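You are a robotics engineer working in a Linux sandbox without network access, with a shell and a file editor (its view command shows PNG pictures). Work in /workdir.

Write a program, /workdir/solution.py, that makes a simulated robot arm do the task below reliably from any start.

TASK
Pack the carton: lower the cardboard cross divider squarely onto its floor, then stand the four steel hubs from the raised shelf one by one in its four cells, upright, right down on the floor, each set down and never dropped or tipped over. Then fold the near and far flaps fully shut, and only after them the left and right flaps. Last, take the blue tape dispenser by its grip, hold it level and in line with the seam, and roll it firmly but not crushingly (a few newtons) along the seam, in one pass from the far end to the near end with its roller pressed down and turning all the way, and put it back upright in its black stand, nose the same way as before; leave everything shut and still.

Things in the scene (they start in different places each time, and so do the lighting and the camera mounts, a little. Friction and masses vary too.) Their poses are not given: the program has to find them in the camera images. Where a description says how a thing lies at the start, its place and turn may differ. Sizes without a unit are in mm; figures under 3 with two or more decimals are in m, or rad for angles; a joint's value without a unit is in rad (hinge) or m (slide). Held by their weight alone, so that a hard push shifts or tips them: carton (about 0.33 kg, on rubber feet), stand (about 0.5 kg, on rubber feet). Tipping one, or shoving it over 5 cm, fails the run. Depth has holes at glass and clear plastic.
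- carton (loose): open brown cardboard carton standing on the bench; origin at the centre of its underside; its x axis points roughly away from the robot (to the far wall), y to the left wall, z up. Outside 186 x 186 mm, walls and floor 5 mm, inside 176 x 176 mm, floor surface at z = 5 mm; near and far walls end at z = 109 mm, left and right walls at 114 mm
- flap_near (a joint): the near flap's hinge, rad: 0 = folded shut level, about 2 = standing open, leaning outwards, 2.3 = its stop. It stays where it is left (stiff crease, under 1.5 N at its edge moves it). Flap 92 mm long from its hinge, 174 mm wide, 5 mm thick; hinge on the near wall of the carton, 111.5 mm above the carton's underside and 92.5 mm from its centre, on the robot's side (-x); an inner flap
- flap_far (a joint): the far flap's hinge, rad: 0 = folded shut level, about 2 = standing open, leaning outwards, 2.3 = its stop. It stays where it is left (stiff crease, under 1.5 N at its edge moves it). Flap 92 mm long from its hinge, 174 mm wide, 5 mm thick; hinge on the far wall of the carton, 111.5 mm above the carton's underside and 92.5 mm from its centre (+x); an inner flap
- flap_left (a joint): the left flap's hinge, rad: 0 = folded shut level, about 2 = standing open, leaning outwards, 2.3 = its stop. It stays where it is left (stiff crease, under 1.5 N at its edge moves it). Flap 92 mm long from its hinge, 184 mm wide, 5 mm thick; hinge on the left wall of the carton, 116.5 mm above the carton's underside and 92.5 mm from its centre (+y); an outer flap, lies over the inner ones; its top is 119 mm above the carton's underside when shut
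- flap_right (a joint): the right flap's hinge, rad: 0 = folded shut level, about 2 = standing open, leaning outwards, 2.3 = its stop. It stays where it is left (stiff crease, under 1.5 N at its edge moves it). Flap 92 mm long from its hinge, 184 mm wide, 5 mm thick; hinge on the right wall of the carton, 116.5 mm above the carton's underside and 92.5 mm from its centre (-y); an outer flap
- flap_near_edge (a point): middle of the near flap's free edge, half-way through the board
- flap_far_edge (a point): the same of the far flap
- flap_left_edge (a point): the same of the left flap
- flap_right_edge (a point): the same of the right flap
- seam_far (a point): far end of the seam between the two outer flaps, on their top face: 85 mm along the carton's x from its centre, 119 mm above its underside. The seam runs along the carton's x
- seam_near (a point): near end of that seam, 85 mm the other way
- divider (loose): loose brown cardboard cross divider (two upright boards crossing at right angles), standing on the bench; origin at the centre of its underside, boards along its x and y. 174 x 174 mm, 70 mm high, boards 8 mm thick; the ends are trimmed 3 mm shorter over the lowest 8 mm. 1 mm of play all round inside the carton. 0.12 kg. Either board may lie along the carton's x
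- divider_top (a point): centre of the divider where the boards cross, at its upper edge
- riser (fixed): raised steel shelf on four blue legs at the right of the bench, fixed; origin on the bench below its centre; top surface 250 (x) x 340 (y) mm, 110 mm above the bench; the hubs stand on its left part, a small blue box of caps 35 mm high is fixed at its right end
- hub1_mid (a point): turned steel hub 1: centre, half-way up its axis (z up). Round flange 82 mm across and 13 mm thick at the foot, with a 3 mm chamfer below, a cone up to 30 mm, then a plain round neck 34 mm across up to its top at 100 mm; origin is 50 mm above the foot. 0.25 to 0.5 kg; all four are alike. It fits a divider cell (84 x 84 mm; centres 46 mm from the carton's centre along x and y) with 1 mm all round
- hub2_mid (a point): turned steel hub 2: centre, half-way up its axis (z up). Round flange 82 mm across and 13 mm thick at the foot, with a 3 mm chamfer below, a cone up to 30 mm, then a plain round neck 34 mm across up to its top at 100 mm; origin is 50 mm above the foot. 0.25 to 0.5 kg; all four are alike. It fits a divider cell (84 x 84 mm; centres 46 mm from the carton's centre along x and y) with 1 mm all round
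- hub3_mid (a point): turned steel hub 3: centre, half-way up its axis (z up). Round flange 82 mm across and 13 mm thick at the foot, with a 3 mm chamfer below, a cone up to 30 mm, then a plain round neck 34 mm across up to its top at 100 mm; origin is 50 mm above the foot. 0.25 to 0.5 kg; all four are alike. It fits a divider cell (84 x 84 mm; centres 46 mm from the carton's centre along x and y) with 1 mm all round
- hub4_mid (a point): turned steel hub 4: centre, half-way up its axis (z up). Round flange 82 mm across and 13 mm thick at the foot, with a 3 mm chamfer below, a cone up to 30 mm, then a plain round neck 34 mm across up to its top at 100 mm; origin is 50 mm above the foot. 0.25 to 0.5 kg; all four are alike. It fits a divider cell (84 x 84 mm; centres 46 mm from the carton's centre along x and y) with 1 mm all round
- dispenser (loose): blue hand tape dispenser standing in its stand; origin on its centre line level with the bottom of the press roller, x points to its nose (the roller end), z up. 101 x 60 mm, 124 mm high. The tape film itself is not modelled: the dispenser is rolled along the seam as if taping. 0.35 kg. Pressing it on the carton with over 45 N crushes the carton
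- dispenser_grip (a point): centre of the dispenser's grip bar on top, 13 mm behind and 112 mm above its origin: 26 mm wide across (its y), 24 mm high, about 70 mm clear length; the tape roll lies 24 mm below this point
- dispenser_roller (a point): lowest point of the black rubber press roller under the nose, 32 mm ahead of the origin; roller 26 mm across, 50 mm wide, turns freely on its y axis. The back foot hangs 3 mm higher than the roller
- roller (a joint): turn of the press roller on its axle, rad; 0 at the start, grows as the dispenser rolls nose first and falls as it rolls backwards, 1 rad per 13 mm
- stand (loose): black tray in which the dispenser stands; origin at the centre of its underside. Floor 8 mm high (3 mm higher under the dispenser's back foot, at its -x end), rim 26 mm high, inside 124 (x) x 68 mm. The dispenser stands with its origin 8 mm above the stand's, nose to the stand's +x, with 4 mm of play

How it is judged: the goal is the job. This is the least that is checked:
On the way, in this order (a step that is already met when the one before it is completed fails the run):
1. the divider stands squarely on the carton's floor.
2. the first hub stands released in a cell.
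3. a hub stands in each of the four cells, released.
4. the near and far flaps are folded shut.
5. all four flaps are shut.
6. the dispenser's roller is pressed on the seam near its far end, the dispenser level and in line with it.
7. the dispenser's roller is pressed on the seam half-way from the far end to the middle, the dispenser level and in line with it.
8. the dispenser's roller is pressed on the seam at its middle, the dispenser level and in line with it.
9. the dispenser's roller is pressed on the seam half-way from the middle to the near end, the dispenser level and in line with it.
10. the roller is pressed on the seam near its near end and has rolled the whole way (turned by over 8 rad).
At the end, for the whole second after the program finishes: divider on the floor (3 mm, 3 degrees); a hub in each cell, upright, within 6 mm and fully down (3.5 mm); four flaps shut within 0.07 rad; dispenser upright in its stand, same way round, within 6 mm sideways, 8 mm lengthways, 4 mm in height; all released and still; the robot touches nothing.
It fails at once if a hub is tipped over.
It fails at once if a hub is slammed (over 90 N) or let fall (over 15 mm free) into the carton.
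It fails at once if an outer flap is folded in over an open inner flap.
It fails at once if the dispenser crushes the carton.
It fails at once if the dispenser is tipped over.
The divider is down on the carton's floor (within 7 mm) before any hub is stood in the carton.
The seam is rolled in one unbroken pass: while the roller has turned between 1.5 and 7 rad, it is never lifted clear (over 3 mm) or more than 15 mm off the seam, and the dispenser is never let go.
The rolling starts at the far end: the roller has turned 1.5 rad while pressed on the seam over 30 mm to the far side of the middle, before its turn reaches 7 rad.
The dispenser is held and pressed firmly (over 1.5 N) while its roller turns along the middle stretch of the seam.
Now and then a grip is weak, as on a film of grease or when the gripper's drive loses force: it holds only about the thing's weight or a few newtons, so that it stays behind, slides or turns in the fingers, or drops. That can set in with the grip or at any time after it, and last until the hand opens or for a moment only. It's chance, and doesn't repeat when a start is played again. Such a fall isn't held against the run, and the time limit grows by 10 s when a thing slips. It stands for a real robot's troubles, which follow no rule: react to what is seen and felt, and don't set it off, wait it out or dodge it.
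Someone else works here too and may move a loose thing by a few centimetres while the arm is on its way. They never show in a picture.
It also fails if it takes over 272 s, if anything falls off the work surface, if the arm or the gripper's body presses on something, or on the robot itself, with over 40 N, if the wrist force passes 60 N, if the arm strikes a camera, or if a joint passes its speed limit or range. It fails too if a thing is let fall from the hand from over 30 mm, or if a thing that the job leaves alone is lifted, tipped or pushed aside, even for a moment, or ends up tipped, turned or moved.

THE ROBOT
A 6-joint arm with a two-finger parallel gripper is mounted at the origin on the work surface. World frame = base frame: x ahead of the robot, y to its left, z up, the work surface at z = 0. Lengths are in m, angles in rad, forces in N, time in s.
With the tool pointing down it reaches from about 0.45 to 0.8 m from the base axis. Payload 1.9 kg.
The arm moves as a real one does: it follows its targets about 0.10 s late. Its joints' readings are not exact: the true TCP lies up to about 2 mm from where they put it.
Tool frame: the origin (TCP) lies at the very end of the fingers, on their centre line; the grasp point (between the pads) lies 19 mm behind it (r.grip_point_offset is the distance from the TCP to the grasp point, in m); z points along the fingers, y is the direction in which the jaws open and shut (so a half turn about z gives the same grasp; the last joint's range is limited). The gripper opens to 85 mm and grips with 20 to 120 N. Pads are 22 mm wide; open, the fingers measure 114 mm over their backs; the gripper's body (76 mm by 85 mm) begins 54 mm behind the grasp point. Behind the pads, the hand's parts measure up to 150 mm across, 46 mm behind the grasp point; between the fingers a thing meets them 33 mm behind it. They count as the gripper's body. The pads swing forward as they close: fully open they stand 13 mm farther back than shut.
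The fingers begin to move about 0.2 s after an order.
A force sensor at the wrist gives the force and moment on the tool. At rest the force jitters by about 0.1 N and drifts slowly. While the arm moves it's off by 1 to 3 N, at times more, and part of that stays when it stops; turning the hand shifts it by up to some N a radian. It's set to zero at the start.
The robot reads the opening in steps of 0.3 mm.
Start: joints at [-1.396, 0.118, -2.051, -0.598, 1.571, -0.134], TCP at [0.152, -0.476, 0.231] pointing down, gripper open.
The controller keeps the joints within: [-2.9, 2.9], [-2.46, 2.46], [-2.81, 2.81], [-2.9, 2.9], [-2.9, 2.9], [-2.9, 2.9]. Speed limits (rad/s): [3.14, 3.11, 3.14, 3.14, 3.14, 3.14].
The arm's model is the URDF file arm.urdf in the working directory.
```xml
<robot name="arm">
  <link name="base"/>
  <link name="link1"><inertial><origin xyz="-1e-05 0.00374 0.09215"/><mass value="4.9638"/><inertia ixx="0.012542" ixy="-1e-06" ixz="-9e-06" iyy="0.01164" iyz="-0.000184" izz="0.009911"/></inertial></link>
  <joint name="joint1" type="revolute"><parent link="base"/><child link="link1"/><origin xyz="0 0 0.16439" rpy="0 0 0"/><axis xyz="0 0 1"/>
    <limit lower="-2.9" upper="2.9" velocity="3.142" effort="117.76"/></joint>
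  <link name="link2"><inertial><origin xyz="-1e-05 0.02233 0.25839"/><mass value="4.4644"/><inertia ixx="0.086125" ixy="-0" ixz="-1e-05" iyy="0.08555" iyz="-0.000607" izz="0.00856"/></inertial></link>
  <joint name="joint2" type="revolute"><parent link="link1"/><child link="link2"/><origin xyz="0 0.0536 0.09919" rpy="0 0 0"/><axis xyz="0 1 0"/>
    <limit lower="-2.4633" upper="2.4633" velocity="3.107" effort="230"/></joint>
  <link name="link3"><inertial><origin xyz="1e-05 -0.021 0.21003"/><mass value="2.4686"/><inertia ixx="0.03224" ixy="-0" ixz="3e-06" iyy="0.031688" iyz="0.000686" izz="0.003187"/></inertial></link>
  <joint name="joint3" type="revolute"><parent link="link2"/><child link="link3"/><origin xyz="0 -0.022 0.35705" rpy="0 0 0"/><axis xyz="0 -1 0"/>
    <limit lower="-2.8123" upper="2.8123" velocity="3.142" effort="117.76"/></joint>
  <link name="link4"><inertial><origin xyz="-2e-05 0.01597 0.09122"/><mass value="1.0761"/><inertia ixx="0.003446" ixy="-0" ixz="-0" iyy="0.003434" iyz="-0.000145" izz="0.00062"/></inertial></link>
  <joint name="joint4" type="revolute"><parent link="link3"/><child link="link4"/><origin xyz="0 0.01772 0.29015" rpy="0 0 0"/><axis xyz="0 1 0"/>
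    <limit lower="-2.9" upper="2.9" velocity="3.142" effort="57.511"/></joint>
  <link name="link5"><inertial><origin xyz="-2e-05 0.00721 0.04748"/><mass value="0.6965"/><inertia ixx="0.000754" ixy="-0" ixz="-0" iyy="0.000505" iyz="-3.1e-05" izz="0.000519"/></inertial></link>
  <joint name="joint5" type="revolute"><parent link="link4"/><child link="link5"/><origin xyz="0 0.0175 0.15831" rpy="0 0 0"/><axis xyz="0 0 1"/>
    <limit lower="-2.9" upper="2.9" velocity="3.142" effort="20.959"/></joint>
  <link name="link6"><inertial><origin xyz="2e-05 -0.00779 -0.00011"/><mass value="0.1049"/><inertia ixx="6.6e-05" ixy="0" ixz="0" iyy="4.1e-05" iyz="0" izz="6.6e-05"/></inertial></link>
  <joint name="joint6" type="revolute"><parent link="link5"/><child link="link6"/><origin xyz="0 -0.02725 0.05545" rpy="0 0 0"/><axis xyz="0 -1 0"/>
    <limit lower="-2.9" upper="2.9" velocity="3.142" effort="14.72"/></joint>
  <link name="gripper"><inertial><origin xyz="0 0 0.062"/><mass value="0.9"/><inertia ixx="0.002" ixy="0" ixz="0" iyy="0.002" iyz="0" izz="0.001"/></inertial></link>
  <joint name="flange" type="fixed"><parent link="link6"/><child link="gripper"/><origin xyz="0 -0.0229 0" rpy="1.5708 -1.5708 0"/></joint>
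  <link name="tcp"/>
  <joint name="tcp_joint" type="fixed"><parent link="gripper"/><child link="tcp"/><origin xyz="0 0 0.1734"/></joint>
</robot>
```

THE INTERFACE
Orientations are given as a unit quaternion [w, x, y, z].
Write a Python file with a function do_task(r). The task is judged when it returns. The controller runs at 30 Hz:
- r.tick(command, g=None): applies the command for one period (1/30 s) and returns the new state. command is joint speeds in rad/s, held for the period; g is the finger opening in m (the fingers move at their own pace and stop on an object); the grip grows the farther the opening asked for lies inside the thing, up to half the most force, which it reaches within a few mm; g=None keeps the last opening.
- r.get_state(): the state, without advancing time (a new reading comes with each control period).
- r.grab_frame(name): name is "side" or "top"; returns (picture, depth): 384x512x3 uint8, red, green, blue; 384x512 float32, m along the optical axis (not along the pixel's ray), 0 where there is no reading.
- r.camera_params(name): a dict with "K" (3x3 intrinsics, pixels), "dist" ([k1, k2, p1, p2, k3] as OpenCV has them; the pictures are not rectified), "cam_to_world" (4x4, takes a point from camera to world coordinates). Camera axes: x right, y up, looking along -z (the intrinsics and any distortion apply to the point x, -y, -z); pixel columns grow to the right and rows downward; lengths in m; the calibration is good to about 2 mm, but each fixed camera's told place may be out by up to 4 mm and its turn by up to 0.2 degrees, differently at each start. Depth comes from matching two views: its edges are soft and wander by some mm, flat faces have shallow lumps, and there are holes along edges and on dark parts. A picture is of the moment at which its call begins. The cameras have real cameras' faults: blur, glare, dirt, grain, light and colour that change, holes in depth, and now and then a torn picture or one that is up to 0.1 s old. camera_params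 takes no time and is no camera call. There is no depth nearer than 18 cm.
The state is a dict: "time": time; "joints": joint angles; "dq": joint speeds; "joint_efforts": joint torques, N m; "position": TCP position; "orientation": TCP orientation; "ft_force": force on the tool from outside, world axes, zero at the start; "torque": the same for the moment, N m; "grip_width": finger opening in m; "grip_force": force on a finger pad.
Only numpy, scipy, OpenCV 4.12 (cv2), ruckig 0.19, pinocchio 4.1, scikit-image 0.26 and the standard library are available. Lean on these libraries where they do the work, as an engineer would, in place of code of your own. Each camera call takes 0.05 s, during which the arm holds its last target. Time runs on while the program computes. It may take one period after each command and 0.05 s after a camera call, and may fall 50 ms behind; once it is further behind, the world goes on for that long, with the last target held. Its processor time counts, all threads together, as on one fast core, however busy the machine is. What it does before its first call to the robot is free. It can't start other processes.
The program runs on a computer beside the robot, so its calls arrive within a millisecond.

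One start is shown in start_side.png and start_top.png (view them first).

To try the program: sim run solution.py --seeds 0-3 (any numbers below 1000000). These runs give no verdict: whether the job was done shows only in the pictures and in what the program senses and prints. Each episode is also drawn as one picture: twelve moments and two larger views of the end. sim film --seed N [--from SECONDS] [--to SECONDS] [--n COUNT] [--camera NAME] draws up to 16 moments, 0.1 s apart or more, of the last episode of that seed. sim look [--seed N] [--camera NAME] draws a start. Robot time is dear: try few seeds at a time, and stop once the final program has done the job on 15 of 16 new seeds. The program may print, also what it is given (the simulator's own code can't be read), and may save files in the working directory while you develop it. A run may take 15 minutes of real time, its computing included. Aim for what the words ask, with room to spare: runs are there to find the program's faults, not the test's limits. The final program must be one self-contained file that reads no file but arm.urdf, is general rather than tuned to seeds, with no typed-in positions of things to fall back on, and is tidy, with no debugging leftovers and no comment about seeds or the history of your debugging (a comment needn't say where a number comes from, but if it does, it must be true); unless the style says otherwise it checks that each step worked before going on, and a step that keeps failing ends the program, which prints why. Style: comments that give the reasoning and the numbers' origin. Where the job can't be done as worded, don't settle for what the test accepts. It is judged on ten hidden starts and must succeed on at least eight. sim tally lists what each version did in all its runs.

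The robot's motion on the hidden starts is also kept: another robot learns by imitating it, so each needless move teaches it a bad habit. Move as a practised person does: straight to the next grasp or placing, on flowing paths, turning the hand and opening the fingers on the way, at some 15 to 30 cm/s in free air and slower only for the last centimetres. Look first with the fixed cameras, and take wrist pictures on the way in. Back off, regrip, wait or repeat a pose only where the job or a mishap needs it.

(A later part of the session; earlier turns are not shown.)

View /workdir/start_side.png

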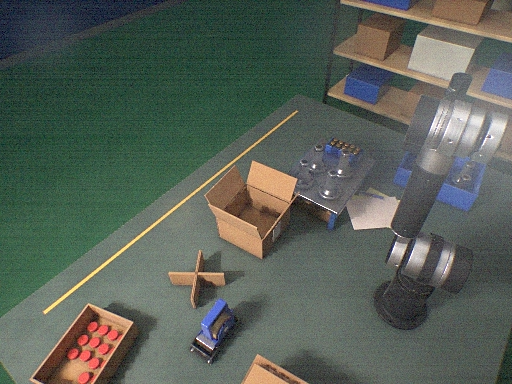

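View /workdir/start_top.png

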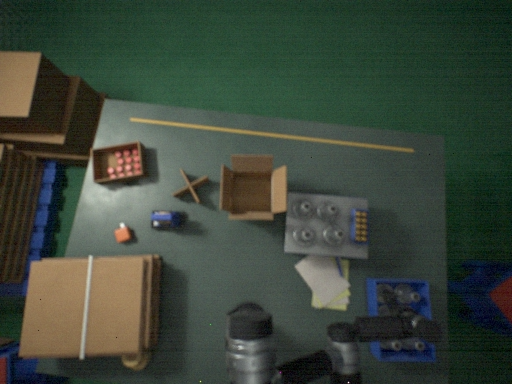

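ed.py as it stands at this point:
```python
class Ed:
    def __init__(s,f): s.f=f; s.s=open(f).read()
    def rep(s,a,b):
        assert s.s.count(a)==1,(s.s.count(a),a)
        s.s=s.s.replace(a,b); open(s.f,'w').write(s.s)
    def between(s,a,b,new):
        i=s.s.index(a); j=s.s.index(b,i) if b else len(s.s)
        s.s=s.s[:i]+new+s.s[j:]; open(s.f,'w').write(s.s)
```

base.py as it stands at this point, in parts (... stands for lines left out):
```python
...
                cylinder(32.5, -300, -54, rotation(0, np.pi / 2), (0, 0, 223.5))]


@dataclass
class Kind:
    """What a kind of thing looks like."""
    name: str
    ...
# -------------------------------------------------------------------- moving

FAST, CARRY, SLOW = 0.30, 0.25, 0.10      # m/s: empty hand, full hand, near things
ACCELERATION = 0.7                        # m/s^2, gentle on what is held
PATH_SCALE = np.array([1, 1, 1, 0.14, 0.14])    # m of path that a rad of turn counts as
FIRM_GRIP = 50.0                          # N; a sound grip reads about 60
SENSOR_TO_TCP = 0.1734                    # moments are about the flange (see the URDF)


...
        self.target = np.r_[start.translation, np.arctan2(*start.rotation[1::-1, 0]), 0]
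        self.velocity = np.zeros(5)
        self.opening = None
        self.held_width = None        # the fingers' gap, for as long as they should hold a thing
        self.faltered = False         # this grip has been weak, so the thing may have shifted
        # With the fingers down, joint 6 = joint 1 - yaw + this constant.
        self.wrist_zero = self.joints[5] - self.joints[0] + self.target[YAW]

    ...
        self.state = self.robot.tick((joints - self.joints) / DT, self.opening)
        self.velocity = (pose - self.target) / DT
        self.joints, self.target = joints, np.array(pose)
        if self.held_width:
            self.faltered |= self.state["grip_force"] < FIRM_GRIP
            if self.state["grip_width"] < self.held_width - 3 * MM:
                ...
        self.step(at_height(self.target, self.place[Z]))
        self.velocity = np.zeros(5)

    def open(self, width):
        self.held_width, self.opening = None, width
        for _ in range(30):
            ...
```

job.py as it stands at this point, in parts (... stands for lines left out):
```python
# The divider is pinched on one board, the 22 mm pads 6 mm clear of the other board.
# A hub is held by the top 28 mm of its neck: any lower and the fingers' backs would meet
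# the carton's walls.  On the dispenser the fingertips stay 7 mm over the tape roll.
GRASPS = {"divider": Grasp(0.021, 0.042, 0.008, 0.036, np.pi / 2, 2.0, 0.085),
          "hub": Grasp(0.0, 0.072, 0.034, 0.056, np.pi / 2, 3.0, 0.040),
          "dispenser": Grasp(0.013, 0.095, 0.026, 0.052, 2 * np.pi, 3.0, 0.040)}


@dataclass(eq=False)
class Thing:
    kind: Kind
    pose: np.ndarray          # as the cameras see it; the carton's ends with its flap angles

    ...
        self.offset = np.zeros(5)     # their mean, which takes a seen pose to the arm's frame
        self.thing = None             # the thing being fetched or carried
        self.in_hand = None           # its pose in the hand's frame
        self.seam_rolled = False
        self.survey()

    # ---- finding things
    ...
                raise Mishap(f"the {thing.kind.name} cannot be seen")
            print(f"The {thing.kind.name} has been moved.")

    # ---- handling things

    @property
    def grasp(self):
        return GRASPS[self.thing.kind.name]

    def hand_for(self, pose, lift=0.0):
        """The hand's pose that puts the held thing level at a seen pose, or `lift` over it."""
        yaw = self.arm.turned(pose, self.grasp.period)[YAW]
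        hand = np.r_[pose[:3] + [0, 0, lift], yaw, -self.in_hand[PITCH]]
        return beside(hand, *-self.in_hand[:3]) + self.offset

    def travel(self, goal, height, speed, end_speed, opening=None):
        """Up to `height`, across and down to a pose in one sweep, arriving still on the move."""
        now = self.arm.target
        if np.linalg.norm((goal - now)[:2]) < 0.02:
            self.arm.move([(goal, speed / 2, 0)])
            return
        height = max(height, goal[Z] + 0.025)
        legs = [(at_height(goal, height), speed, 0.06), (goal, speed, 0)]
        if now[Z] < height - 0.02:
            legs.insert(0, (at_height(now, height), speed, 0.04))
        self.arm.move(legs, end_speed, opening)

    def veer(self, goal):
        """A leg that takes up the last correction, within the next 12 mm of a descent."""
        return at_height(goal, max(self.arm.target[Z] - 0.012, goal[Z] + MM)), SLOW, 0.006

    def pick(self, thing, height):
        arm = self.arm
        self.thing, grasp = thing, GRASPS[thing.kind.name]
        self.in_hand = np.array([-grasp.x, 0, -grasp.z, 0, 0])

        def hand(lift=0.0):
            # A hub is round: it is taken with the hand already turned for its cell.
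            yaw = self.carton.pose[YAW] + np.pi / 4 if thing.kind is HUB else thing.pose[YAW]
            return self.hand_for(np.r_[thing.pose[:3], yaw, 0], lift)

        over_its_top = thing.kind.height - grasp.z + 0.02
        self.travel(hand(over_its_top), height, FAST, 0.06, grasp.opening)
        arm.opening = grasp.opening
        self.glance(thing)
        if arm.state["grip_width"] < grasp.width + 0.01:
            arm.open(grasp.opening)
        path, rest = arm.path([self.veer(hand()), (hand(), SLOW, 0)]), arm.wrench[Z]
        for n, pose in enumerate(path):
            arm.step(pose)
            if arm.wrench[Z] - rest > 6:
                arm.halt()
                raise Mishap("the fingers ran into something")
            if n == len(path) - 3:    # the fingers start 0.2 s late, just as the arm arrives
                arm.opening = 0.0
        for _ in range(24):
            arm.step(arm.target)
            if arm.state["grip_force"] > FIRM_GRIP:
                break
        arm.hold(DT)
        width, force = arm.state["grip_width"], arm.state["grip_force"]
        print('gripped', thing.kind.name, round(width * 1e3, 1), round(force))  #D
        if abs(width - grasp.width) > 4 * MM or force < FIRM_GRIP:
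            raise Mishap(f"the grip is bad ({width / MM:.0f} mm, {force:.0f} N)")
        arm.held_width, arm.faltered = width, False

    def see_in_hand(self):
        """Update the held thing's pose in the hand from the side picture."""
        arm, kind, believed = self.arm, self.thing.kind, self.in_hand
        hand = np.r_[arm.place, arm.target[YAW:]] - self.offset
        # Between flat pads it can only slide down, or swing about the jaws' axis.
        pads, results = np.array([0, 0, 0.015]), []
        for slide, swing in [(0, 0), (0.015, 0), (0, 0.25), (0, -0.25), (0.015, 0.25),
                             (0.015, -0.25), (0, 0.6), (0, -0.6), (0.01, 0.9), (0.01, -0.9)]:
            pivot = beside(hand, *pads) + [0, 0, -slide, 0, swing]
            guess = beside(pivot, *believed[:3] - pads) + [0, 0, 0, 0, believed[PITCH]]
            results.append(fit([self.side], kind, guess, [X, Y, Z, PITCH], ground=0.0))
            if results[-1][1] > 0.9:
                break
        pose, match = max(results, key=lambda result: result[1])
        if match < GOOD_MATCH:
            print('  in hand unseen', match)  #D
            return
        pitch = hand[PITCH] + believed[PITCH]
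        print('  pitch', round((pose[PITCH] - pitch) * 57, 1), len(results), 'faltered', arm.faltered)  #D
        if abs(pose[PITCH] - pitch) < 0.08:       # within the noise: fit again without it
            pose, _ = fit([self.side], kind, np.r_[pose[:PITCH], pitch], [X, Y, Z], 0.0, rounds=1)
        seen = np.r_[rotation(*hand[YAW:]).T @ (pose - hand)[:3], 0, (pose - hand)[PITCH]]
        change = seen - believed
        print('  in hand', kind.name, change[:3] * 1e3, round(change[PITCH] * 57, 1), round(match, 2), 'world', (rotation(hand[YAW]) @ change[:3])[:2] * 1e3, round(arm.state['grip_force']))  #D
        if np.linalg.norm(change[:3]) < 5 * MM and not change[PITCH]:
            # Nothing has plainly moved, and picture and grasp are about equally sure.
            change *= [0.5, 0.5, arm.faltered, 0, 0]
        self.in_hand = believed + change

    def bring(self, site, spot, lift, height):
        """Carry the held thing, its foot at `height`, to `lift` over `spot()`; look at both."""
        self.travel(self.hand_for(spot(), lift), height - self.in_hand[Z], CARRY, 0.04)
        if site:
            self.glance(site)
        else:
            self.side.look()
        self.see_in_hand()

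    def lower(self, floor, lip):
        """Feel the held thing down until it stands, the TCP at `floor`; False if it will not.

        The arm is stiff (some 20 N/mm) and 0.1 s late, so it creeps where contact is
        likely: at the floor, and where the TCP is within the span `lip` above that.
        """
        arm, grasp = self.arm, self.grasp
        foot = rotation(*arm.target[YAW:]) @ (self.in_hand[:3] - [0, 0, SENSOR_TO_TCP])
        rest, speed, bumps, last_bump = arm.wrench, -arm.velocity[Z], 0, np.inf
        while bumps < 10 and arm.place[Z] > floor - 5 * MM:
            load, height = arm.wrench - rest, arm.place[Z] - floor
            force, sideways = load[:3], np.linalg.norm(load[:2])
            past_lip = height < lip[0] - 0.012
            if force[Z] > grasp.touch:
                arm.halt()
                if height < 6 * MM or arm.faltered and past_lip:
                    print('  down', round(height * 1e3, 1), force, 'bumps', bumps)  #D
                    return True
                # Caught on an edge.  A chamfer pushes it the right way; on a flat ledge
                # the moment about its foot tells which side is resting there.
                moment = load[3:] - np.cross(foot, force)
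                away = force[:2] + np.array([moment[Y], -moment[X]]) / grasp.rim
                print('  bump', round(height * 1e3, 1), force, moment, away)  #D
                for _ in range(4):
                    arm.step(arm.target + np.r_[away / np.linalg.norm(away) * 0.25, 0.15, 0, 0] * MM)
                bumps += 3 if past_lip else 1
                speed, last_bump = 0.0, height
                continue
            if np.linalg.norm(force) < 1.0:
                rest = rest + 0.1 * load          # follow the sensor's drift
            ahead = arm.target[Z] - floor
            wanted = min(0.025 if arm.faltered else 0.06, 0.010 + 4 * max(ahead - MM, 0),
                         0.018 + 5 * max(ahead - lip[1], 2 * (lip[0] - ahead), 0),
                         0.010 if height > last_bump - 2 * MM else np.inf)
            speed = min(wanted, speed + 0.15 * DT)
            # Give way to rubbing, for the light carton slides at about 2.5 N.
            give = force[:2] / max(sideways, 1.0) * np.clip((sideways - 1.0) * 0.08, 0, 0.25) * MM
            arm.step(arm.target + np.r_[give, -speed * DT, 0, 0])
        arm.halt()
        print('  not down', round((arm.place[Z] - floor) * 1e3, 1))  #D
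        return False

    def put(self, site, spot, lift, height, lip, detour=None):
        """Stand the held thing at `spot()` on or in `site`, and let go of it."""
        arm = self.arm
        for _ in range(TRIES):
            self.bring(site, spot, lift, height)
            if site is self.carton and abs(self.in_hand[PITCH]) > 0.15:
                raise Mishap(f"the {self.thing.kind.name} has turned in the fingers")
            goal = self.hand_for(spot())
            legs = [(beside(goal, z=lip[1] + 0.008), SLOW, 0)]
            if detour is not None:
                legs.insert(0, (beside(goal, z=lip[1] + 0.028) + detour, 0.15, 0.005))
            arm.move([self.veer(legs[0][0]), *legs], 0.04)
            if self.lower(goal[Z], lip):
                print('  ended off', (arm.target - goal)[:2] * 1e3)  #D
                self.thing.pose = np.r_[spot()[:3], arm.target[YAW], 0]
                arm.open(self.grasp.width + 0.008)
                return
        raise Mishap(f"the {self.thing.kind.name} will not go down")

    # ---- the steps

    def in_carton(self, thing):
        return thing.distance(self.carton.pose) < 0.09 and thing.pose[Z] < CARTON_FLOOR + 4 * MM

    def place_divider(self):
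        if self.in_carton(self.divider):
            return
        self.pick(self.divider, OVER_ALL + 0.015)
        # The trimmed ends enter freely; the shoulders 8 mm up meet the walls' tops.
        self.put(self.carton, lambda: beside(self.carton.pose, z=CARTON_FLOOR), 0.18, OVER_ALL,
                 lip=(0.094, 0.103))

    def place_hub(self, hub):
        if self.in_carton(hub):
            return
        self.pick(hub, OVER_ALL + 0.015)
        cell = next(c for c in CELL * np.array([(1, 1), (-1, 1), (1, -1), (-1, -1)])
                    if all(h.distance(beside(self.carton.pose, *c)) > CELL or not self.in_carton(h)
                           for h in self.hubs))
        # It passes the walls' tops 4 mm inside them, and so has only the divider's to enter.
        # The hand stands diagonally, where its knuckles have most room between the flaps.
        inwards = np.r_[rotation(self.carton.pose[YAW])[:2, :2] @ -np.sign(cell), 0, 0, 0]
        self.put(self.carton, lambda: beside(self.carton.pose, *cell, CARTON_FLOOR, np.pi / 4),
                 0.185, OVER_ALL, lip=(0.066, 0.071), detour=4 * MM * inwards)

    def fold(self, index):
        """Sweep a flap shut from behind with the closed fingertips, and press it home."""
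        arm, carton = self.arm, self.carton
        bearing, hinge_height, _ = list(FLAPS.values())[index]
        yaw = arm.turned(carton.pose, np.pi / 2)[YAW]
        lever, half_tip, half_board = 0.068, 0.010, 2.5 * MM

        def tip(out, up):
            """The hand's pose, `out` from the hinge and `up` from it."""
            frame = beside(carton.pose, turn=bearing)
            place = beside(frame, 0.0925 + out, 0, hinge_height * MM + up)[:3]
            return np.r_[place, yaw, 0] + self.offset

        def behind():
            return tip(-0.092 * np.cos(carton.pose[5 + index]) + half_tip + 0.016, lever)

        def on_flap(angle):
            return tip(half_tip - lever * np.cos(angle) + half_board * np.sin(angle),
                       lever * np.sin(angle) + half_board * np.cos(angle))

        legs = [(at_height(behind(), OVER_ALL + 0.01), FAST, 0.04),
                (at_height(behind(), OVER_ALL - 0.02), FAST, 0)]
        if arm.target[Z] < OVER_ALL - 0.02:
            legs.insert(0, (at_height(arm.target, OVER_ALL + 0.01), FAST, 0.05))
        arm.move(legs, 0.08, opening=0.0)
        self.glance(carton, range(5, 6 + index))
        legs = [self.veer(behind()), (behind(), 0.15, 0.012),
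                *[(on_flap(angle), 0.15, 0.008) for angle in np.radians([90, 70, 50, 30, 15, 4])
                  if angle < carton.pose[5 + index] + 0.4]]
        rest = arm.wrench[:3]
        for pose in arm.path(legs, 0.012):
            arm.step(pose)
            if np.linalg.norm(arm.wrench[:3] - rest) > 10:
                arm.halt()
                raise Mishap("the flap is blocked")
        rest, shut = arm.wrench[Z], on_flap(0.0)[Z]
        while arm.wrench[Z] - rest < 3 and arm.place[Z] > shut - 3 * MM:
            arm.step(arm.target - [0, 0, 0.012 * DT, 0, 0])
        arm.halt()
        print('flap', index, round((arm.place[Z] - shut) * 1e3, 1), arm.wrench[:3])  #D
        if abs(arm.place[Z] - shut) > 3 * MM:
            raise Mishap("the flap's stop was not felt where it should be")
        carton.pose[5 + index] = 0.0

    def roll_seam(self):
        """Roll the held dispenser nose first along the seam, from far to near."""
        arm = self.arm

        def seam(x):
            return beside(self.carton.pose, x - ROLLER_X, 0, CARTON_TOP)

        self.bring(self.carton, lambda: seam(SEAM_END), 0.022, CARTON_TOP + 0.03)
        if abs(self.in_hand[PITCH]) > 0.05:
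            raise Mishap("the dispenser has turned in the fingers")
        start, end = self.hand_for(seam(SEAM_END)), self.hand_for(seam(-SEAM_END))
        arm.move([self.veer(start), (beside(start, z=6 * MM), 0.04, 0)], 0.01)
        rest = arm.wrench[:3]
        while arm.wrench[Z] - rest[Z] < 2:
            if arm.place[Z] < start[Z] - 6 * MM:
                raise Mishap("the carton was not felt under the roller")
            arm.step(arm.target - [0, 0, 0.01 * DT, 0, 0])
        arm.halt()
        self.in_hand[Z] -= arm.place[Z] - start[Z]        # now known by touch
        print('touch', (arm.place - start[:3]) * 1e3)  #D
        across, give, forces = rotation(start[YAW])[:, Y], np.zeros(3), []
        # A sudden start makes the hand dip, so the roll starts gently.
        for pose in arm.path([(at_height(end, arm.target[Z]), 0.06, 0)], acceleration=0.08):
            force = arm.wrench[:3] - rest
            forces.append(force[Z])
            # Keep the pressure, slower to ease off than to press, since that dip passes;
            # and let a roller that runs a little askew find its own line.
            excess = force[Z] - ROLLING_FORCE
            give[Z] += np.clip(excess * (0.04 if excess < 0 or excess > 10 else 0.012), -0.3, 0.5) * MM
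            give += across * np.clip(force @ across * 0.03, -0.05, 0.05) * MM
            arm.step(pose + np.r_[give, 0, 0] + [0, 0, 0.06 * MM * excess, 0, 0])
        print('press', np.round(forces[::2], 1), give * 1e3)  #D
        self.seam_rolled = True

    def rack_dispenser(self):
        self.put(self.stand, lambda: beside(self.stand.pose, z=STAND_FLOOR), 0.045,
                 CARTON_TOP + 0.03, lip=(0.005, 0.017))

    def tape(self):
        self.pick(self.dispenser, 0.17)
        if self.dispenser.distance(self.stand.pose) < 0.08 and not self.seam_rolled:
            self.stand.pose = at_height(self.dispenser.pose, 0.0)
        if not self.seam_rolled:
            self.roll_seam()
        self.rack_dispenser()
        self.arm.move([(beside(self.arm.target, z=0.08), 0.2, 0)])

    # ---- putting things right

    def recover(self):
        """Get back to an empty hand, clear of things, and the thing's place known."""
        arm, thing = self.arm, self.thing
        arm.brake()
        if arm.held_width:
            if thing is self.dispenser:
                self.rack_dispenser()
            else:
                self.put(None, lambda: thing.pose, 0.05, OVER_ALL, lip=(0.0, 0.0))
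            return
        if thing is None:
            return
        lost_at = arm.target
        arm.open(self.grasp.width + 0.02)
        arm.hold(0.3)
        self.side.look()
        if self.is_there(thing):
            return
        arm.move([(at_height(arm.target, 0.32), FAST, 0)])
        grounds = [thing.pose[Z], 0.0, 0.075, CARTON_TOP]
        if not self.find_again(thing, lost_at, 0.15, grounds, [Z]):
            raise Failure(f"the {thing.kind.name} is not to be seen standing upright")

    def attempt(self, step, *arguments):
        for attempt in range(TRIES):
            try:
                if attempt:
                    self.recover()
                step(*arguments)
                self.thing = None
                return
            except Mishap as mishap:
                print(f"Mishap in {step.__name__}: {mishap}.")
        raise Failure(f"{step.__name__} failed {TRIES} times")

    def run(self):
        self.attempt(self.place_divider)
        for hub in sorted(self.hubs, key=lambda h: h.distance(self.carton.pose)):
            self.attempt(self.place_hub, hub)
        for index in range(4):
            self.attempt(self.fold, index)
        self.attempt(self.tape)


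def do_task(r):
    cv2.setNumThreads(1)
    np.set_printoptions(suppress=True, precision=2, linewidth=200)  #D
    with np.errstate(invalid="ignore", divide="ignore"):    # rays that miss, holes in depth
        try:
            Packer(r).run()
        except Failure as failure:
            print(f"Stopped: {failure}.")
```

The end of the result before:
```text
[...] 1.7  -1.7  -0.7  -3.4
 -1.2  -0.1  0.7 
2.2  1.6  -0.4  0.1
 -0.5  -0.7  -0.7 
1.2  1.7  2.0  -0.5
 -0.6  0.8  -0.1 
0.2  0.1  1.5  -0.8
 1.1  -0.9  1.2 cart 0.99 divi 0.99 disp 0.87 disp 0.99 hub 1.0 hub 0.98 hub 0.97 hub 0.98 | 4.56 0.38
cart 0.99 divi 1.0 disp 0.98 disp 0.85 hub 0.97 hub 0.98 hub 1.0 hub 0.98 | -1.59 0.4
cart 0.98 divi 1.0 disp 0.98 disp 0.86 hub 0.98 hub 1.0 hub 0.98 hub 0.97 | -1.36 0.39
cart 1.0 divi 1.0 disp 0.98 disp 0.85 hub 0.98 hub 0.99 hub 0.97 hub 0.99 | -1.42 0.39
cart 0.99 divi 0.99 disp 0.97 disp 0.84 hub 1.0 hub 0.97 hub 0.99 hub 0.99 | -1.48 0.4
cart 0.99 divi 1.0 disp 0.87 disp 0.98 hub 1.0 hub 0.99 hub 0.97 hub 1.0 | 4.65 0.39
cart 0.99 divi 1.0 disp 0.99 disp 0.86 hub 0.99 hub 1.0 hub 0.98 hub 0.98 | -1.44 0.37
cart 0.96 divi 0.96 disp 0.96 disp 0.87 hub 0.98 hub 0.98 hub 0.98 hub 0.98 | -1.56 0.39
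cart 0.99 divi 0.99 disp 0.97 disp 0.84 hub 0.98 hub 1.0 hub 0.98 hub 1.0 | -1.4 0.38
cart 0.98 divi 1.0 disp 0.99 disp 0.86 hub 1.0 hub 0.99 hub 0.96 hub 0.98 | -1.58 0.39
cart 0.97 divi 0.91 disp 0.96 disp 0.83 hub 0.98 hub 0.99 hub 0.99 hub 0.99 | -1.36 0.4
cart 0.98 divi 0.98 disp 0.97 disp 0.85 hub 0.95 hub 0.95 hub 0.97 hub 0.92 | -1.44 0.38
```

```bash
cd /workdir; python3 - <<'E'
import pickle,glob,numpy as np
np.set_printoptions(suppress=True,precision=3)
ev={87.1:4.4,112.8:3.5,87.3:4.1,88.1:4.2}
for f in sorted(glob.glob('keep/run_*')):
    d=pickle.load(open(f,'rb')); L=d['L']; e=ev.get(round(L[-1,0],1))
    if e:
        g=[x[0] for x in d['F']][6]; h=L[np.argmin(abs(L[:,0]-g))]
        for dt in (-.05,.05):
            l=L[np.argmin(abs(L[:,0]-e-dt))]; print(e,g,l[1:4],'xy dist',np.linalg.norm(l[1:3]-h[12:14]).round(3),'glance z',h[3].round(3))
E
sim film --seed 9 --from 3.8 --to 4.7 --n 9
```

View /workdir/pics/part_3_9.png

```text
4.4 4.75 [0.512 0.379 0.199] xy dist 0.001 glance z 0.101
4.4 4.75 [0.511 0.38  0.171] xy dist 0.001 glance z 0.101
3.5 4.6417 [0.461 0.22  0.248] xy dist 0.165 glance z 0.101
3.5 4.6417 [0.473 0.247 0.249] xy dist 0.135 glance z 0.101
4.1 4.425 [0.584 0.261 0.19 ] xy dist 0.002 glance z 0.101
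4.1 4.425 [0.583 0.261 0.16 ] xy dist 0.001 glance z 0.101
4.2 4.525 [0.562 0.315 0.191] xy dist 0.002 glance z 0.101
4.2 4.525 [0.561 0.315 0.16 ] xy dist 0.001 glance z 0.101
picture: /workdir/pics/part_3_9.png
```

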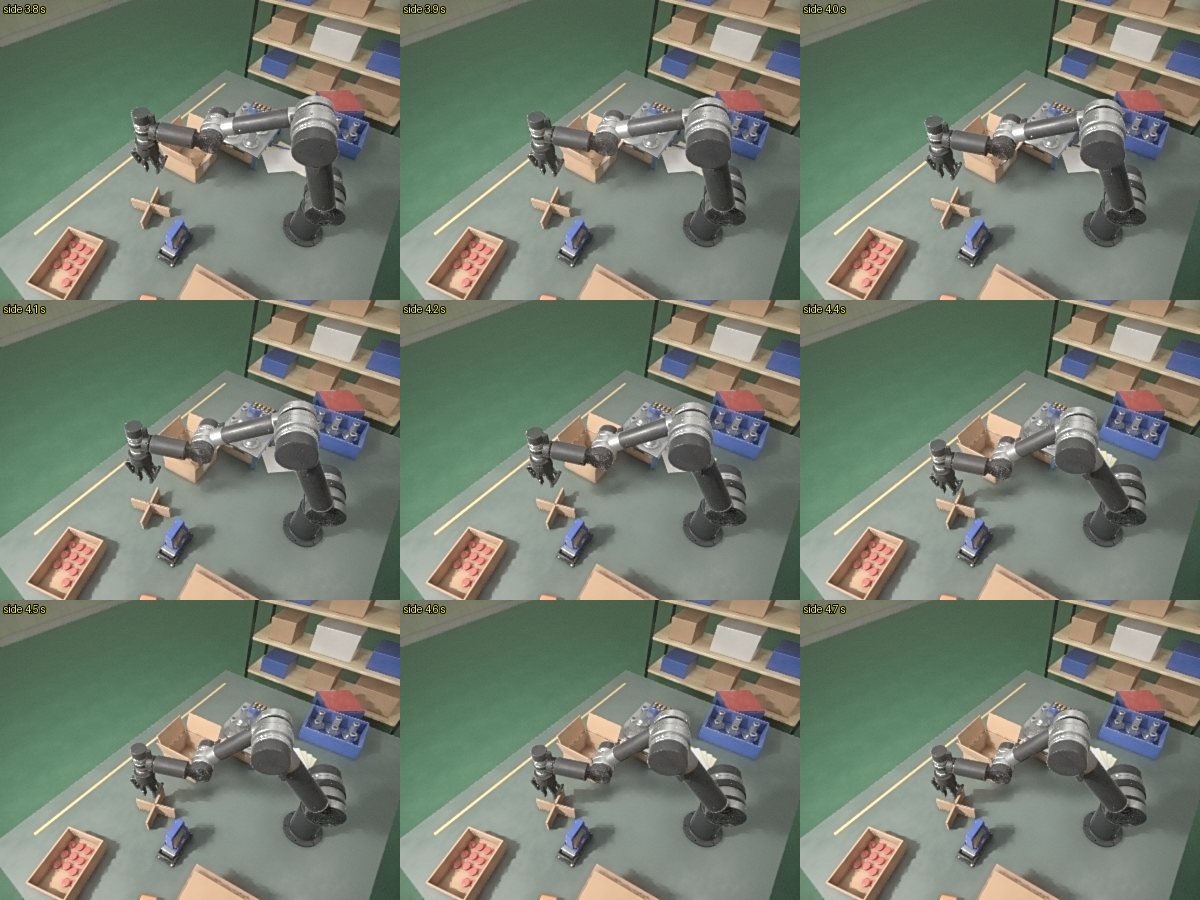

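```bash
cd /workdir; python3 - <<'E'
from ed import Ed
b=Ed('base.py'); j=Ed('job.py')
b.between('        self.held_width = None        #','        # With the fingers down','''        self.watch = None             # called after every period; may raise a Mishap
''')
b.between('        if self.held_width:','    def hold(','''        if self.watch:
            self.watch()

''')
b.between('FIRM_GRIP = 50.0','SENSOR_TO_TCP =','')
b.between('    def open(self',None,'''    def feel_down(self, expected, force, margin, speed):
        """Descend until `force` is felt, creeping from `margin` over the expected height on.

        Gives how far over that height it was felt, or None if it was not by 4 mm under it.
        """
        rest = self.wrench[Z]
        while self.wrench[Z] - rest < force:
            if self.place[Z] < expected - 4 * MM:
                return None
            gap = max(self.target[Z] - expected - margin, 0)
            self.step(self.target - [0, 0, min(speed, CREEP + 5 * gap) * DT, 0, 0])
        self.halt()
        return self.place[Z] - expected

    def open(self, width):
        self.watch, self.opening = None, width
        for _ in range(30):
            self.step(self.target)
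            if self.state["grip_width"] > width - 2 * MM:
                break
''')
b.rep('''ACCELERATION = 0.7''','''CREEP = 0.01                              # m/s; meeting a hard stop at this costs some 15 N
ACCELERATION = 0.7''')

j.between('TRIES = 4','@dataclass\nclass Grasp','''TRIES = 4
GOOD_MATCH = 0.8              # things in plain view match by over 0.9
CLEAN_MATCH = 0.94            # the wrist matches less when the forearm is in front of it
FIRM_GRIP = 50.0              # N; a sound grip reads about 60
OVER_ALL = 0.235              # 25 mm over the open flaps and the hubs on the shelf
AJAR = 0.12                   # rad; shut flaps are seen within about 0.04 of zero
SEAM_END = 0.083              # the roller runs to 2 mm from each end of the seam
ROLLING_FORCE = 6.0           # N: over 1.5 N even when the moving sensor is 3 N out


''')
j.between('GRASPS = {','\n\n@dataclass(eq','''GRASPS = {"divider": Grasp(-0.021, 0.046, 0.008, 0.036, np.pi / 2, 2.0, 0.085),
          "hub": Grasp(0.0, 0.072, 0.034, 0.056, np.pi, 3.0, 0.040),
          "dispenser": Grasp(0.013, 0.095, 0.026, 0.052, 2 * np.pi, 3.0, 0.040)}
# In a cell the hand stands diagonally, where its knuckles have most room between the flaps.
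HUB_TURN = -np.pi / 4
''')
j.rep('''        self.seam_rolled = False
''','''        self.held_width = None        # the fingers' gap when they closed on it
        self.weak_for = 0.0           # s for which the grip has now been weak
        self.faltered = False         # this grip has been weak, so the thing may have shifted
        self.may_turn_back = False    # it can still be stood back where it was
        self.empty_cells = [(CELL, CELL), (-CELL, CELL), (CELL, -CELL), (-CELL, -CELL)]
        self.seam_rolled = False
''')
j.between('    # ---- handling things',None,'''    # ---- handling things

    @property
    def grasp(self):
        return GRASPS[self.thing.kind.name]

    def hand_for(self, pose, lift=0.0):
        """The hand's pose that puts the held thing level at a seen pose, or `lift` over it."""
        yaw = self.arm.turned(pose, self.grasp.period)[YAW]
        hand = np.r_[pose[:3] + [0, 0, lift], yaw, np.clip(-self.in_hand[PITCH], -0.3, 0.3)]
        return beside(hand, *-self.in_hand[:3]) + self.offset

    def travel(self, goal, height, speed, end_speed, opening=None):
        """Up to `height`, across and down to a pose in one sweep, arriving still on the move."""
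        now = self.arm.target
        if np.linalg.norm((goal - now)[:2]) < 0.02:
            self.arm.move([(goal, speed / 2, 0)])
            return
        height = max(height, goal[Z] + 0.025)
        legs = [(at_height(goal, height), speed, 0.06), (goal, speed, 0)]
        if now[Z] < height - 0.02:
            legs.insert(0, (at_height(now, height), speed, 0.04))
        self.arm.move(legs, end_speed, opening)

    def veer(self, goal):
        """A leg that takes up the last correction within the next 12 mm of a descent."""
        return at_height(goal, max(self.arm.target[Z] - 0.012, goal[Z] + MM)), SLOW, 0.006

    def pick(self, thing, height):
        """Go to a thing, crossing at `height`, and grip it."""
        arm = self.arm
        self.thing = thing
        grasp = self.grasp
        self.in_hand = np.array([-grasp.x, 0, -grasp.z, 0, 0])

        def hand(lift=0.0):
            # A hub is round: it is taken with the hand already turned for its cell.
            yaw = self.carton.pose[YAW] + HUB_TURN if thing.kind is HUB else thing.pose[YAW]
            return self.hand_for(np.r_[thing.pose[:3], yaw, 0], lift)

        self.travel(hand(thing.kind.height - grasp.z + 0.02), height, FAST, 0.06, grasp.opening)
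        arm.opening = grasp.opening
        self.glance(thing)
        path, rest = arm.path([self.veer(hand()), (hand(), SLOW, 0)]), arm.wrench[Z]
        for n, pose in enumerate(path):
            arm.step(pose)
            if arm.wrench[Z] - rest > 6:
                arm.halt()
                raise Mishap(f"the fingers ran into something at the {thing.kind.name}")
            if n == len(path) - 3:    # the fingers start 0.2 s late, just as the arm arrives
                arm.opening = 0.0
        for _ in range(24):
            arm.step(arm.target)
            if arm.state["grip_force"] > FIRM_GRIP:
                break
        arm.hold(DT)
        width, force = arm.state["grip_width"], arm.state["grip_force"]
        print('gripped', thing.kind.name, round(width * 1e3, 1), round(force))  #D
        if abs(width - grasp.width) > 4 * MM or force < FIRM_GRIP:
            raise Mishap(f"bad grip on the {thing.kind.name} ({width / MM:.0f} mm, {force:.0f} N)")
        self.held_width, self.faltered, self.may_turn_back = width, False, True
        arm.watch = self.mind_grip

    def mind_grip(self):
        """Notice, in every period, if the held thing is gone or is no longer held well."""
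        state, name = self.arm.state, self.thing.kind.name
        if state["grip_width"] < self.held_width - 3 * MM:
            self.arm.watch = None
            raise Mishap(f"the {name} slipped out of the fingers")
        weak = state["grip_force"] < FIRM_GRIP
        self.weak_for = self.weak_for + DT if weak else 0.0
        self.faltered |= weak
        # With a grip that stays weak it is safer to stand the thing back than to carry it off.
        if (self.may_turn_back and self.weak_for > 0.25
                and self.thing.distance(self.arm.target) < 0.05):
            self.may_turn_back = False
            raise Mishap(f"the grip on the {name} is weak")

    def see_in_hand(self):
        """Update the held thing's pose in the hand from the side picture; False if not seen."""
        arm, kind, believed = self.arm, self.thing.kind, self.in_hand
        hand = np.r_[arm.place, arm.target[YAW:]] - self.offset
        # Between flat pads it can only slide down, or swing about the jaws' axis.
        pads, results = np.array([0, 0, 0.015]), []
        for slide, swing in [(0, 0), (0.015, 0), (0, 0.25), (0, -0.25), (0.015, 0.25),
                             (0.015, -0.25), (0, 0.6), (0, -0.6), (0.01, 0.9), (0.01, -0.9)]:
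            pivot = beside(hand, *pads) + [0, 0, -slide, 0, swing]
            guess = beside(pivot, *believed[:3] - pads) + [0, 0, 0, 0, believed[PITCH]]
            results.append(fit([self.side], kind, guess, [X, Y, Z, PITCH], ground=0.0))
            if results[-1][1] > 0.9:
                break
        pose, match = max(results, key=lambda result: result[1])
        if match < GOOD_MATCH:
            print('  in hand unseen', match)  #D
            return False
        pitch = hand[PITCH] + believed[PITCH]
        print('  pitch', round((pose[PITCH] - pitch) * 57, 1), len(results), 'faltered', self.faltered)  #D
        if abs(pose[PITCH] - pitch) < 0.08:       # three times its noise: fit again without it
            pose, _ = fit([self.side], kind, np.r_[pose[:PITCH], pitch], [X, Y, Z], 0.0, rounds=1)
        else:
            pitch = pose[PITCH]
        seen = np.r_[rotation(*hand[YAW:]).T @ (pose - hand)[:3], 0, pitch - hand[PITCH]]
        change = seen - believed
        print('  in hand', kind.name, change[:3] * 1e3, round(change[PITCH] * 57, 1), round(match, 2), 'world', (rotation(hand[YAW]) @ change[:3])[:2] * 1e3, round(arm.state['grip_force']))  #D
        if np.linalg.norm(change[:3]) < 6 * MM and abs(change[PITCH]) < 0.08:
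            # Nothing has plainly moved.  Sideways, picture and grasp are about equally sure;
            # the picture's height, being up to 0.1 s old, counts only after a weak moment.
            change *= [0.5, 0.5, self.faltered, 0, 0]
        self.in_hand = believed + change
        return True

    def bring(self, site, spot, lift, height):
        """Carry the held thing, its foot at `height`, to `lift` over `spot()`; look at both."""
        self.travel(self.hand_for(spot(), lift), height - self.in_hand[Z], CARRY, 0.04)
        self.may_turn_back = False
        self.glance(site)
        if not self.see_in_hand():
            self.arm.brake()
            self.side.look(3)
            if not self.see_in_hand():
                raise Mishap(f"the {self.thing.kind.name} is not seen in the hand")

    def lower(self, floor, lip):
        """Feel the held thing down until it stands, the TCP at `floor`; False if it will not.

        The arm is stiff and 0.1 s late, so it goes slowly where contact is likely: at the
        floor, and within `lip`, the span of heights over it where an edge may be met.
        """
        arm, grasp = self.arm, self.grasp
        foot = rotation(*arm.target[YAW:]) @ (self.in_hand[:3] - [0, 0, SENSOR_TO_TCP])
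        rest, speed, bumps, last_bump = arm.wrench, -arm.velocity[Z], 0, np.inf
        while bumps < 12 and arm.place[Z] > floor - 5 * MM:
            load, height = arm.wrench - rest, arm.place[Z] - floor
            force, sideways = load[:3], np.linalg.norm(load[:2])
            past_lip = height < lip[0] - 0.012
            if force[Z] > grasp.touch:
                arm.halt()
                # A thing that has slid down in the fingers reaches the floor early.
                if height < 5 * MM or (self.faltered and past_lip and self.thing.kind is HUB):
                    print('  down', round(height * 1e3, 1), force, 'bumps', bumps)  #D
                    return True
                # Caught on an edge.  A chamfer pushes it the right way; on a flat ledge
                # the moment about its foot tells which side is resting there.
                moment = load[3:] - np.cross(foot, force)
                away = force[:2] + np.array([moment[Y], -moment[X]]) / grasp.rim
                print('  bump', round(height * 1e3, 1), force, moment, away)  #D
                sidestep = np.r_[away / np.linalg.norm(away), 0.6, 0, 0] * MM
                for _ in range(4):
                    arm.step(arm.target + sidestep / 4)
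                bumps += 4 if past_lip else 1
                speed, last_bump = 0.0, height
                continue
            if np.linalg.norm(force) < 1.0:
                rest = rest + 0.1 * load          # follow the sensor's drift
            ahead = arm.target[Z] - floor
            speed = min(speed + 0.15 * DT, 0.025 if self.faltered else 0.06,
                        CREEP + 4 * max(ahead - MM, 0),
                        0.018 + 5 * max(ahead - lip[1], 2 * (lip[0] - ahead), 0),
                        CREEP if height > last_bump - 2 * MM else np.inf)
            # Give way to rubbing, for the nearly empty carton slides at about 2.5 N.
            give = force[:2] / max(sideways, 1.0) * np.clip((sideways - 1.0) * 0.08, 0, 0.25) * MM
            arm.step(arm.target + np.r_[give, -speed * DT, 0, 0])
        arm.halt()
        print('  not down', round((arm.place[Z] - floor) * 1e3, 1))  #D
        return False

    def put(self, site, spot, lift, height, lip, detour=None):
        """Stand the held thing at `spot()` in `site` and let go, once the floor has been felt."""
        arm, name = self.arm, self.thing.kind.name
        for _ in range(2):
            self.bring(site, spot, lift, height)
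            # The divider jams in the carton at a tilt of 2 degrees, less than can be seen.
            doubtful = self.faltered and self.thing is self.divider
            if doubtful or (site is self.carton and abs(self.in_hand[PITCH]) > 0.15):
                raise Mishap(f"the {name} has shifted in the fingers")
            goal = self.hand_for(spot())
            legs = [(at_height(goal, goal[Z] + lip[1] + 0.008), SLOW, 0)]
            if detour is not None:
                legs.insert(0, (at_height(goal, goal[Z] + lip[1] + 0.028) + detour, 0.15, 0.005))
            arm.move([self.veer(legs[0][0]), *legs], 0.04)
            if self.lower(goal[Z], lip):
                print('  ended off', (arm.target - goal)[:2] * 1e3)  #D
                self.thing.pose = np.r_[spot()[:3], arm.target[YAW], 0]
                arm.open(self.grasp.width + 0.008)
                return
        raise Mishap(f"the {name} will not go down")

    # ---- the steps; each can start again from wherever a mishap has left things

    def is_in_carton(self, thing):
        return thing.distance(self.carton.pose) < 0.09 and thing.pose[Z] < CARTON_FLOOR + 4 * MM

    def place_divider(self):
        askew = nearest_turn(self.divider.pose[YAW] - self.carton.pose[YAW], 0, np.pi / 2)
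        if self.is_in_carton(self.divider) and abs(askew) < 0.03:
            return
        self.pick(self.divider, OVER_ALL + 0.015)
        # The trimmed ends enter freely; the shoulders 8 mm up may meet the walls' tops.
        self.put(self.carton, lambda: beside(self.carton.pose, z=CARTON_FLOOR), 0.18, OVER_ALL,
                 lip=(0.094, 0.103))

    def place_hub(self, hub):
        if not self.is_in_carton(hub):
            self.pick(hub, OVER_ALL + 0.015)
            cell = self.empty_cells[0]
            # It passes the walls' tops 4 mm inside them, which leaves the divider's top as
            # the only edge to enter; the chamfer would meet that 67 mm over the floor.
            inwards = np.r_[rotation(self.carton.pose[YAW])[:2, :2] @ -np.sign(cell), 0, 0, 0]
            self.put(self.carton, lambda: beside(self.carton.pose, *cell, CARTON_FLOOR, HUB_TURN),
                     0.185, OVER_ALL, lip=(0.066, 0.071), detour=4 * MM * inwards)
        self.empty_cells.remove(min(self.empty_cells,
                                    key=lambda c: hub.distance(beside(self.carton.pose, *c))))

    def fold(self, index):
        """Sweep a flap shut from behind with the closed fingertips, and press it home."""
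        arm, carton = self.arm, self.carton
        bearing, hinge_height, _ = list(FLAPS.values())[index]
        # The fingers push with their flanks, which stay narrow well above the tips.
        yaw = arm.turned(beside(carton.pose, turn=bearing), np.pi)[YAW]
        length, lever, half_tip, half_board = 0.092, 0.068, 0.011, 2.5 * MM

        def hand_at(angle):
            """The hand's pose that touches the back of the flap when it stands at `angle`."""
            if angle > np.pi / 2:
                # The flap's edge lies against the finger.  Pushed level it can lock on the
                # rubber, so the finger rises a little faster than the edge does.
                out = -length * np.cos(angle) + half_board
                up = length * np.sin(angle) - (length - lever) - 0.016 * (angle - np.pi / 2)
            else:                     # the tip lies on the flap, `lever` from the hinge
                out = -lever * np.cos(angle) + half_board * np.sin(angle)
                up = lever * np.sin(angle) + half_board * np.cos(angle)
            frame = beside(carton.pose, turn=bearing)
            place = beside(frame, 0.0925 + out + half_tip, 0, hinge_height * MM + up)[:3]
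            return np.r_[place, yaw, 0] + self.offset

        def behind():                 # 0.2 rad is 18 mm at the edge
            return max(carton.pose[5 + index] + 0.2, np.pi / 2)

        above = at_height(hand_at(behind()), OVER_ALL - 0.02)
        legs = [(at_height(above, OVER_ALL + 0.01), FAST, 0.04), (above, FAST, 0)]
        if arm.target[Z] < OVER_ALL - 0.02:
            legs.insert(0, (at_height(arm.target, OVER_ALL + 0.01), FAST, 0.05))
        arm.move(legs, 0.08, opening=0.0)
        arm.opening = 0.0
        self.glance(carton, range(5, 6 + index))
        if any(carton.pose[5:5 + index] > AJAR):
            raise Mishap("a flap has come open again")
        angles = [*np.linspace(behind(), np.pi / 2, 4)[1:], *np.radians([70, 50, 30, 15, 4])]
        legs = [self.veer(hand_at(behind())), (hand_at(behind()), 0.15, 0.006),
                *[(hand_at(a), SLOW if a > np.pi / 2 else 0.15, 0.008) for a in angles]]
        rest = arm.wrench[:3]
        for pose in arm.path(legs, CREEP):
            arm.step(pose)
            if np.linalg.norm(arm.wrench[:3] - rest) > 10:        # the crease takes 2 N
                arm.halt()
                carton.pose[5 + index] = min(np.linspace(0.2, carton.pose[5 + index], 20),
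                                             key=lambda a: np.linalg.norm(hand_at(a) - pose))
                raise Mishap("a flap is blocked")
        gap = arm.feel_down(hand_at(0.0)[Z], 3.0, 0.0, CREEP)
        print('flap', index, gap and round(gap * 1e3, 1), arm.wrench[:3])  #D
        if gap is None or gap > 3 * MM:
            carton.pose[5 + index] = 2 * AJAR
            raise Mishap("a flap's stop was not felt where it should be")
        carton.pose[5 + index] = 0.0

    def shut_flaps(self):
        for index in range(4):
            if self.carton.pose[5 + index] > AJAR:
                self.fold(index)

    def roll_seam(self):
        """Roll the held dispenser nose first along the seam, from far to near."""
        arm = self.arm

        def seam(x):
            return beside(self.carton.pose, x - ROLLER_X, 0, CARTON_TOP)

        self.bring(self.carton, lambda: seam(SEAM_END), 0.024, CARTON_TOP + 0.03)
        if self.in_hand[PITCH]:
            raise Mishap("the dispenser has turned in the fingers")
        start, end = self.hand_for(seam(SEAM_END)), self.hand_for(seam(-SEAM_END))
        arm.move([(at_height(start, start[Z] + 0.014), 0.05, 0)], 0.04)
        gap = arm.feel_down(start[Z], 2.0, (8 if self.faltered else 3) * MM, 0.04)
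        if gap is None:
            raise Mishap("the carton was not felt under the roller")
        self.in_hand[Z] -= gap
        print('touch', (arm.place - start[:3]) * 1e3)  #D
        # The sensor read the dispenser's weight alone just before it rose by those 2 N.
        rest = arm.before_touch
        across, give, forces = rotation(start[YAW])[:, Y], np.zeros(3), []
        # Setting off makes the hand dip for a moment, so the roll starts gently.
        for pose in arm.path([(at_height(end, arm.target[Z]), 0.06, 0)], acceleration=0.08):
            force = arm.wrench[:3] - rest
            forces.append(force[Z])
            # Keep the pressure (gains in mm/N; the contact gives about 6 N/mm).  Since the
            # dip passes by itself, a moderate excess is eased off slowly.
            excess = force[Z] - ROLLING_FORCE
            give[Z] += np.clip(excess * (0.012 if 0 < excess < 10 else 0.04), -0.3, 0.5) * MM
            # A roller that runs a little askew may find its own line.
            give += across * np.clip(force @ across * 0.03, -0.05, 0.05) * MM
            arm.step(pose + np.r_[give, 0, 0] + [0, 0, 0.06 * MM * excess, 0, 0])
        print('press', np.round(forces[::3], 1), 'min', min(forces), give * 1e3)  #D
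        self.dispenser.pose, self.may_turn_back = seam(-SEAM_END), True
        if np.percentile(forces, 10) < 1.5:
            raise Mishap("the roller was not pressed firmly all the way")
        self.seam_rolled = True

    def rack_dispenser(self):
        # The rim is 18 mm over the stand's floor; the frame's sides would meet it 7 mm up.
        self.put(self.stand, lambda: beside(self.stand.pose, z=STAND_FLOOR), 0.045,
                 CARTON_TOP + 0.03, lip=(0.005, 0.017))

    def tape(self):
        self.pick(self.dispenser, 0.17)
        if not self.seam_rolled:
            if self.dispenser.distance(self.stand.pose) < 0.05:   # moved together, if at all
                self.stand.pose = at_height(self.dispenser.pose, 0.0)
            self.roll_seam()
        self.rack_dispenser()
        self.arm.move([(at_height(self.arm.target, self.arm.target[Z] + 0.08), 0.2, 0)])
        self.side.look()
        if (not self.is_there(self.dispenser, [Z])
                or self.dispenser.pose[Z] > STAND_FLOOR + 5 * MM):
            raise Mishap("the dispenser is not down in its stand")

    # ---- putting things right

    def stand_back(self):
        """Stand the held thing where it last stood, however it now hangs, and let go."""
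        arm, pose = self.arm, self.thing.pose
        lift = 0.08                   # room for a thing that has slid or swung
        if self.thing.distance(arm.target) < 0.05:
            lift = np.clip(arm.target[Z] - self.hand_for(pose)[Z], 0, lift)
        self.travel(self.hand_for(pose, lift), OVER_ALL - self.in_hand[Z], CARRY, 0.0)
        self.side.look()
        if self.see_in_hand() and lift > 0.03:
            arm.move([(at_height(self.hand_for(pose), arm.target[Z]), SLOW, 0)])
        arm.feel_down(self.hand_for(pose)[Z], self.grasp.touch, 0.005, 0.025)
        arm.open(self.grasp.opening)

    def recover(self):
        """Get back to an empty hand, with the place of the thing it was after known."""
        arm, thing = self.arm, self.thing
        self.may_turn_back = False
        arm.brake()
        if thing is None:
            return
        if not arm.watch:
            arm.open(self.grasp.width + 0.016)
        elif thing is self.dispenser and thing.distance(self.stand.pose) < 0.02:
            self.rack_dispenser()
        else:
            self.stand_back()
        self.side.look()
        if self.is_there(thing, [Z]):
            return
        lost_at = arm.target
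        arm.move([(at_height(lost_at, 0.32), FAST, 0)])       # out of the cameras' way
        # It may have come down on the shelf, the bench or the carton's floor, the divider,
        # or the carton's top.
        grounds = [thing.pose[Z], 0.003, 0.075, CARTON_TOP - 0.005]
        if not self.find_again(thing, lost_at, 0.15, grounds, [Z]):
            raise Failure(f"the {thing.kind.name} is nowhere to be seen standing upright")

    def attempt(self, step, *arguments):
        for attempt in range(TRIES):
            try:
                if attempt:
                    self.recover()
                step(*arguments)
                self.thing = None
                return
            except Mishap as mishap:
                print(f"Mishap: {mishap}.")
        raise Failure(f"{step.__name__} failed {TRIES} times")

    def run(self):
        self.attempt(self.place_divider)
        for hub in sorted(self.hubs, key=lambda h: h.distance(self.carton.pose)):
            self.attempt(self.place_hub, hub)
        self.attempt(self.shut_flaps)
        self.attempt(self.tape)
        if not self.is_there(self.carton, [7, 8]) or any(self.carton.pose[7:] > AJAR):
            raise Failure("the carton does not look shut")
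        print("Packed, shut and taped.")


def do_task(r):
    cv2.setNumThreads(1)
    np.set_printoptions(suppress=True, precision=2, linewidth=200)  #D
    with np.errstate(invalid="ignore", divide="ignore"):    # rays that miss, holes in depth
        try:
            Packer(r).run()
        except Failure as failure:
            print(f"Stopped: {failure}.")
''')
j.rep('''        gap = arm.feel_down(start[Z], 2.0''','''        rest = arm.wrench[:3]
        gap = arm.feel_down(start[Z], 2.0''')
j.between("        # The sensor read the dispenser's","        across, give","")
E
grep -n "rest = arm.wrench\[:3\]" job.py
```

```text
398:        rest = arm.wrench[:3]
430:        rest = arm.wrench[:3]
```

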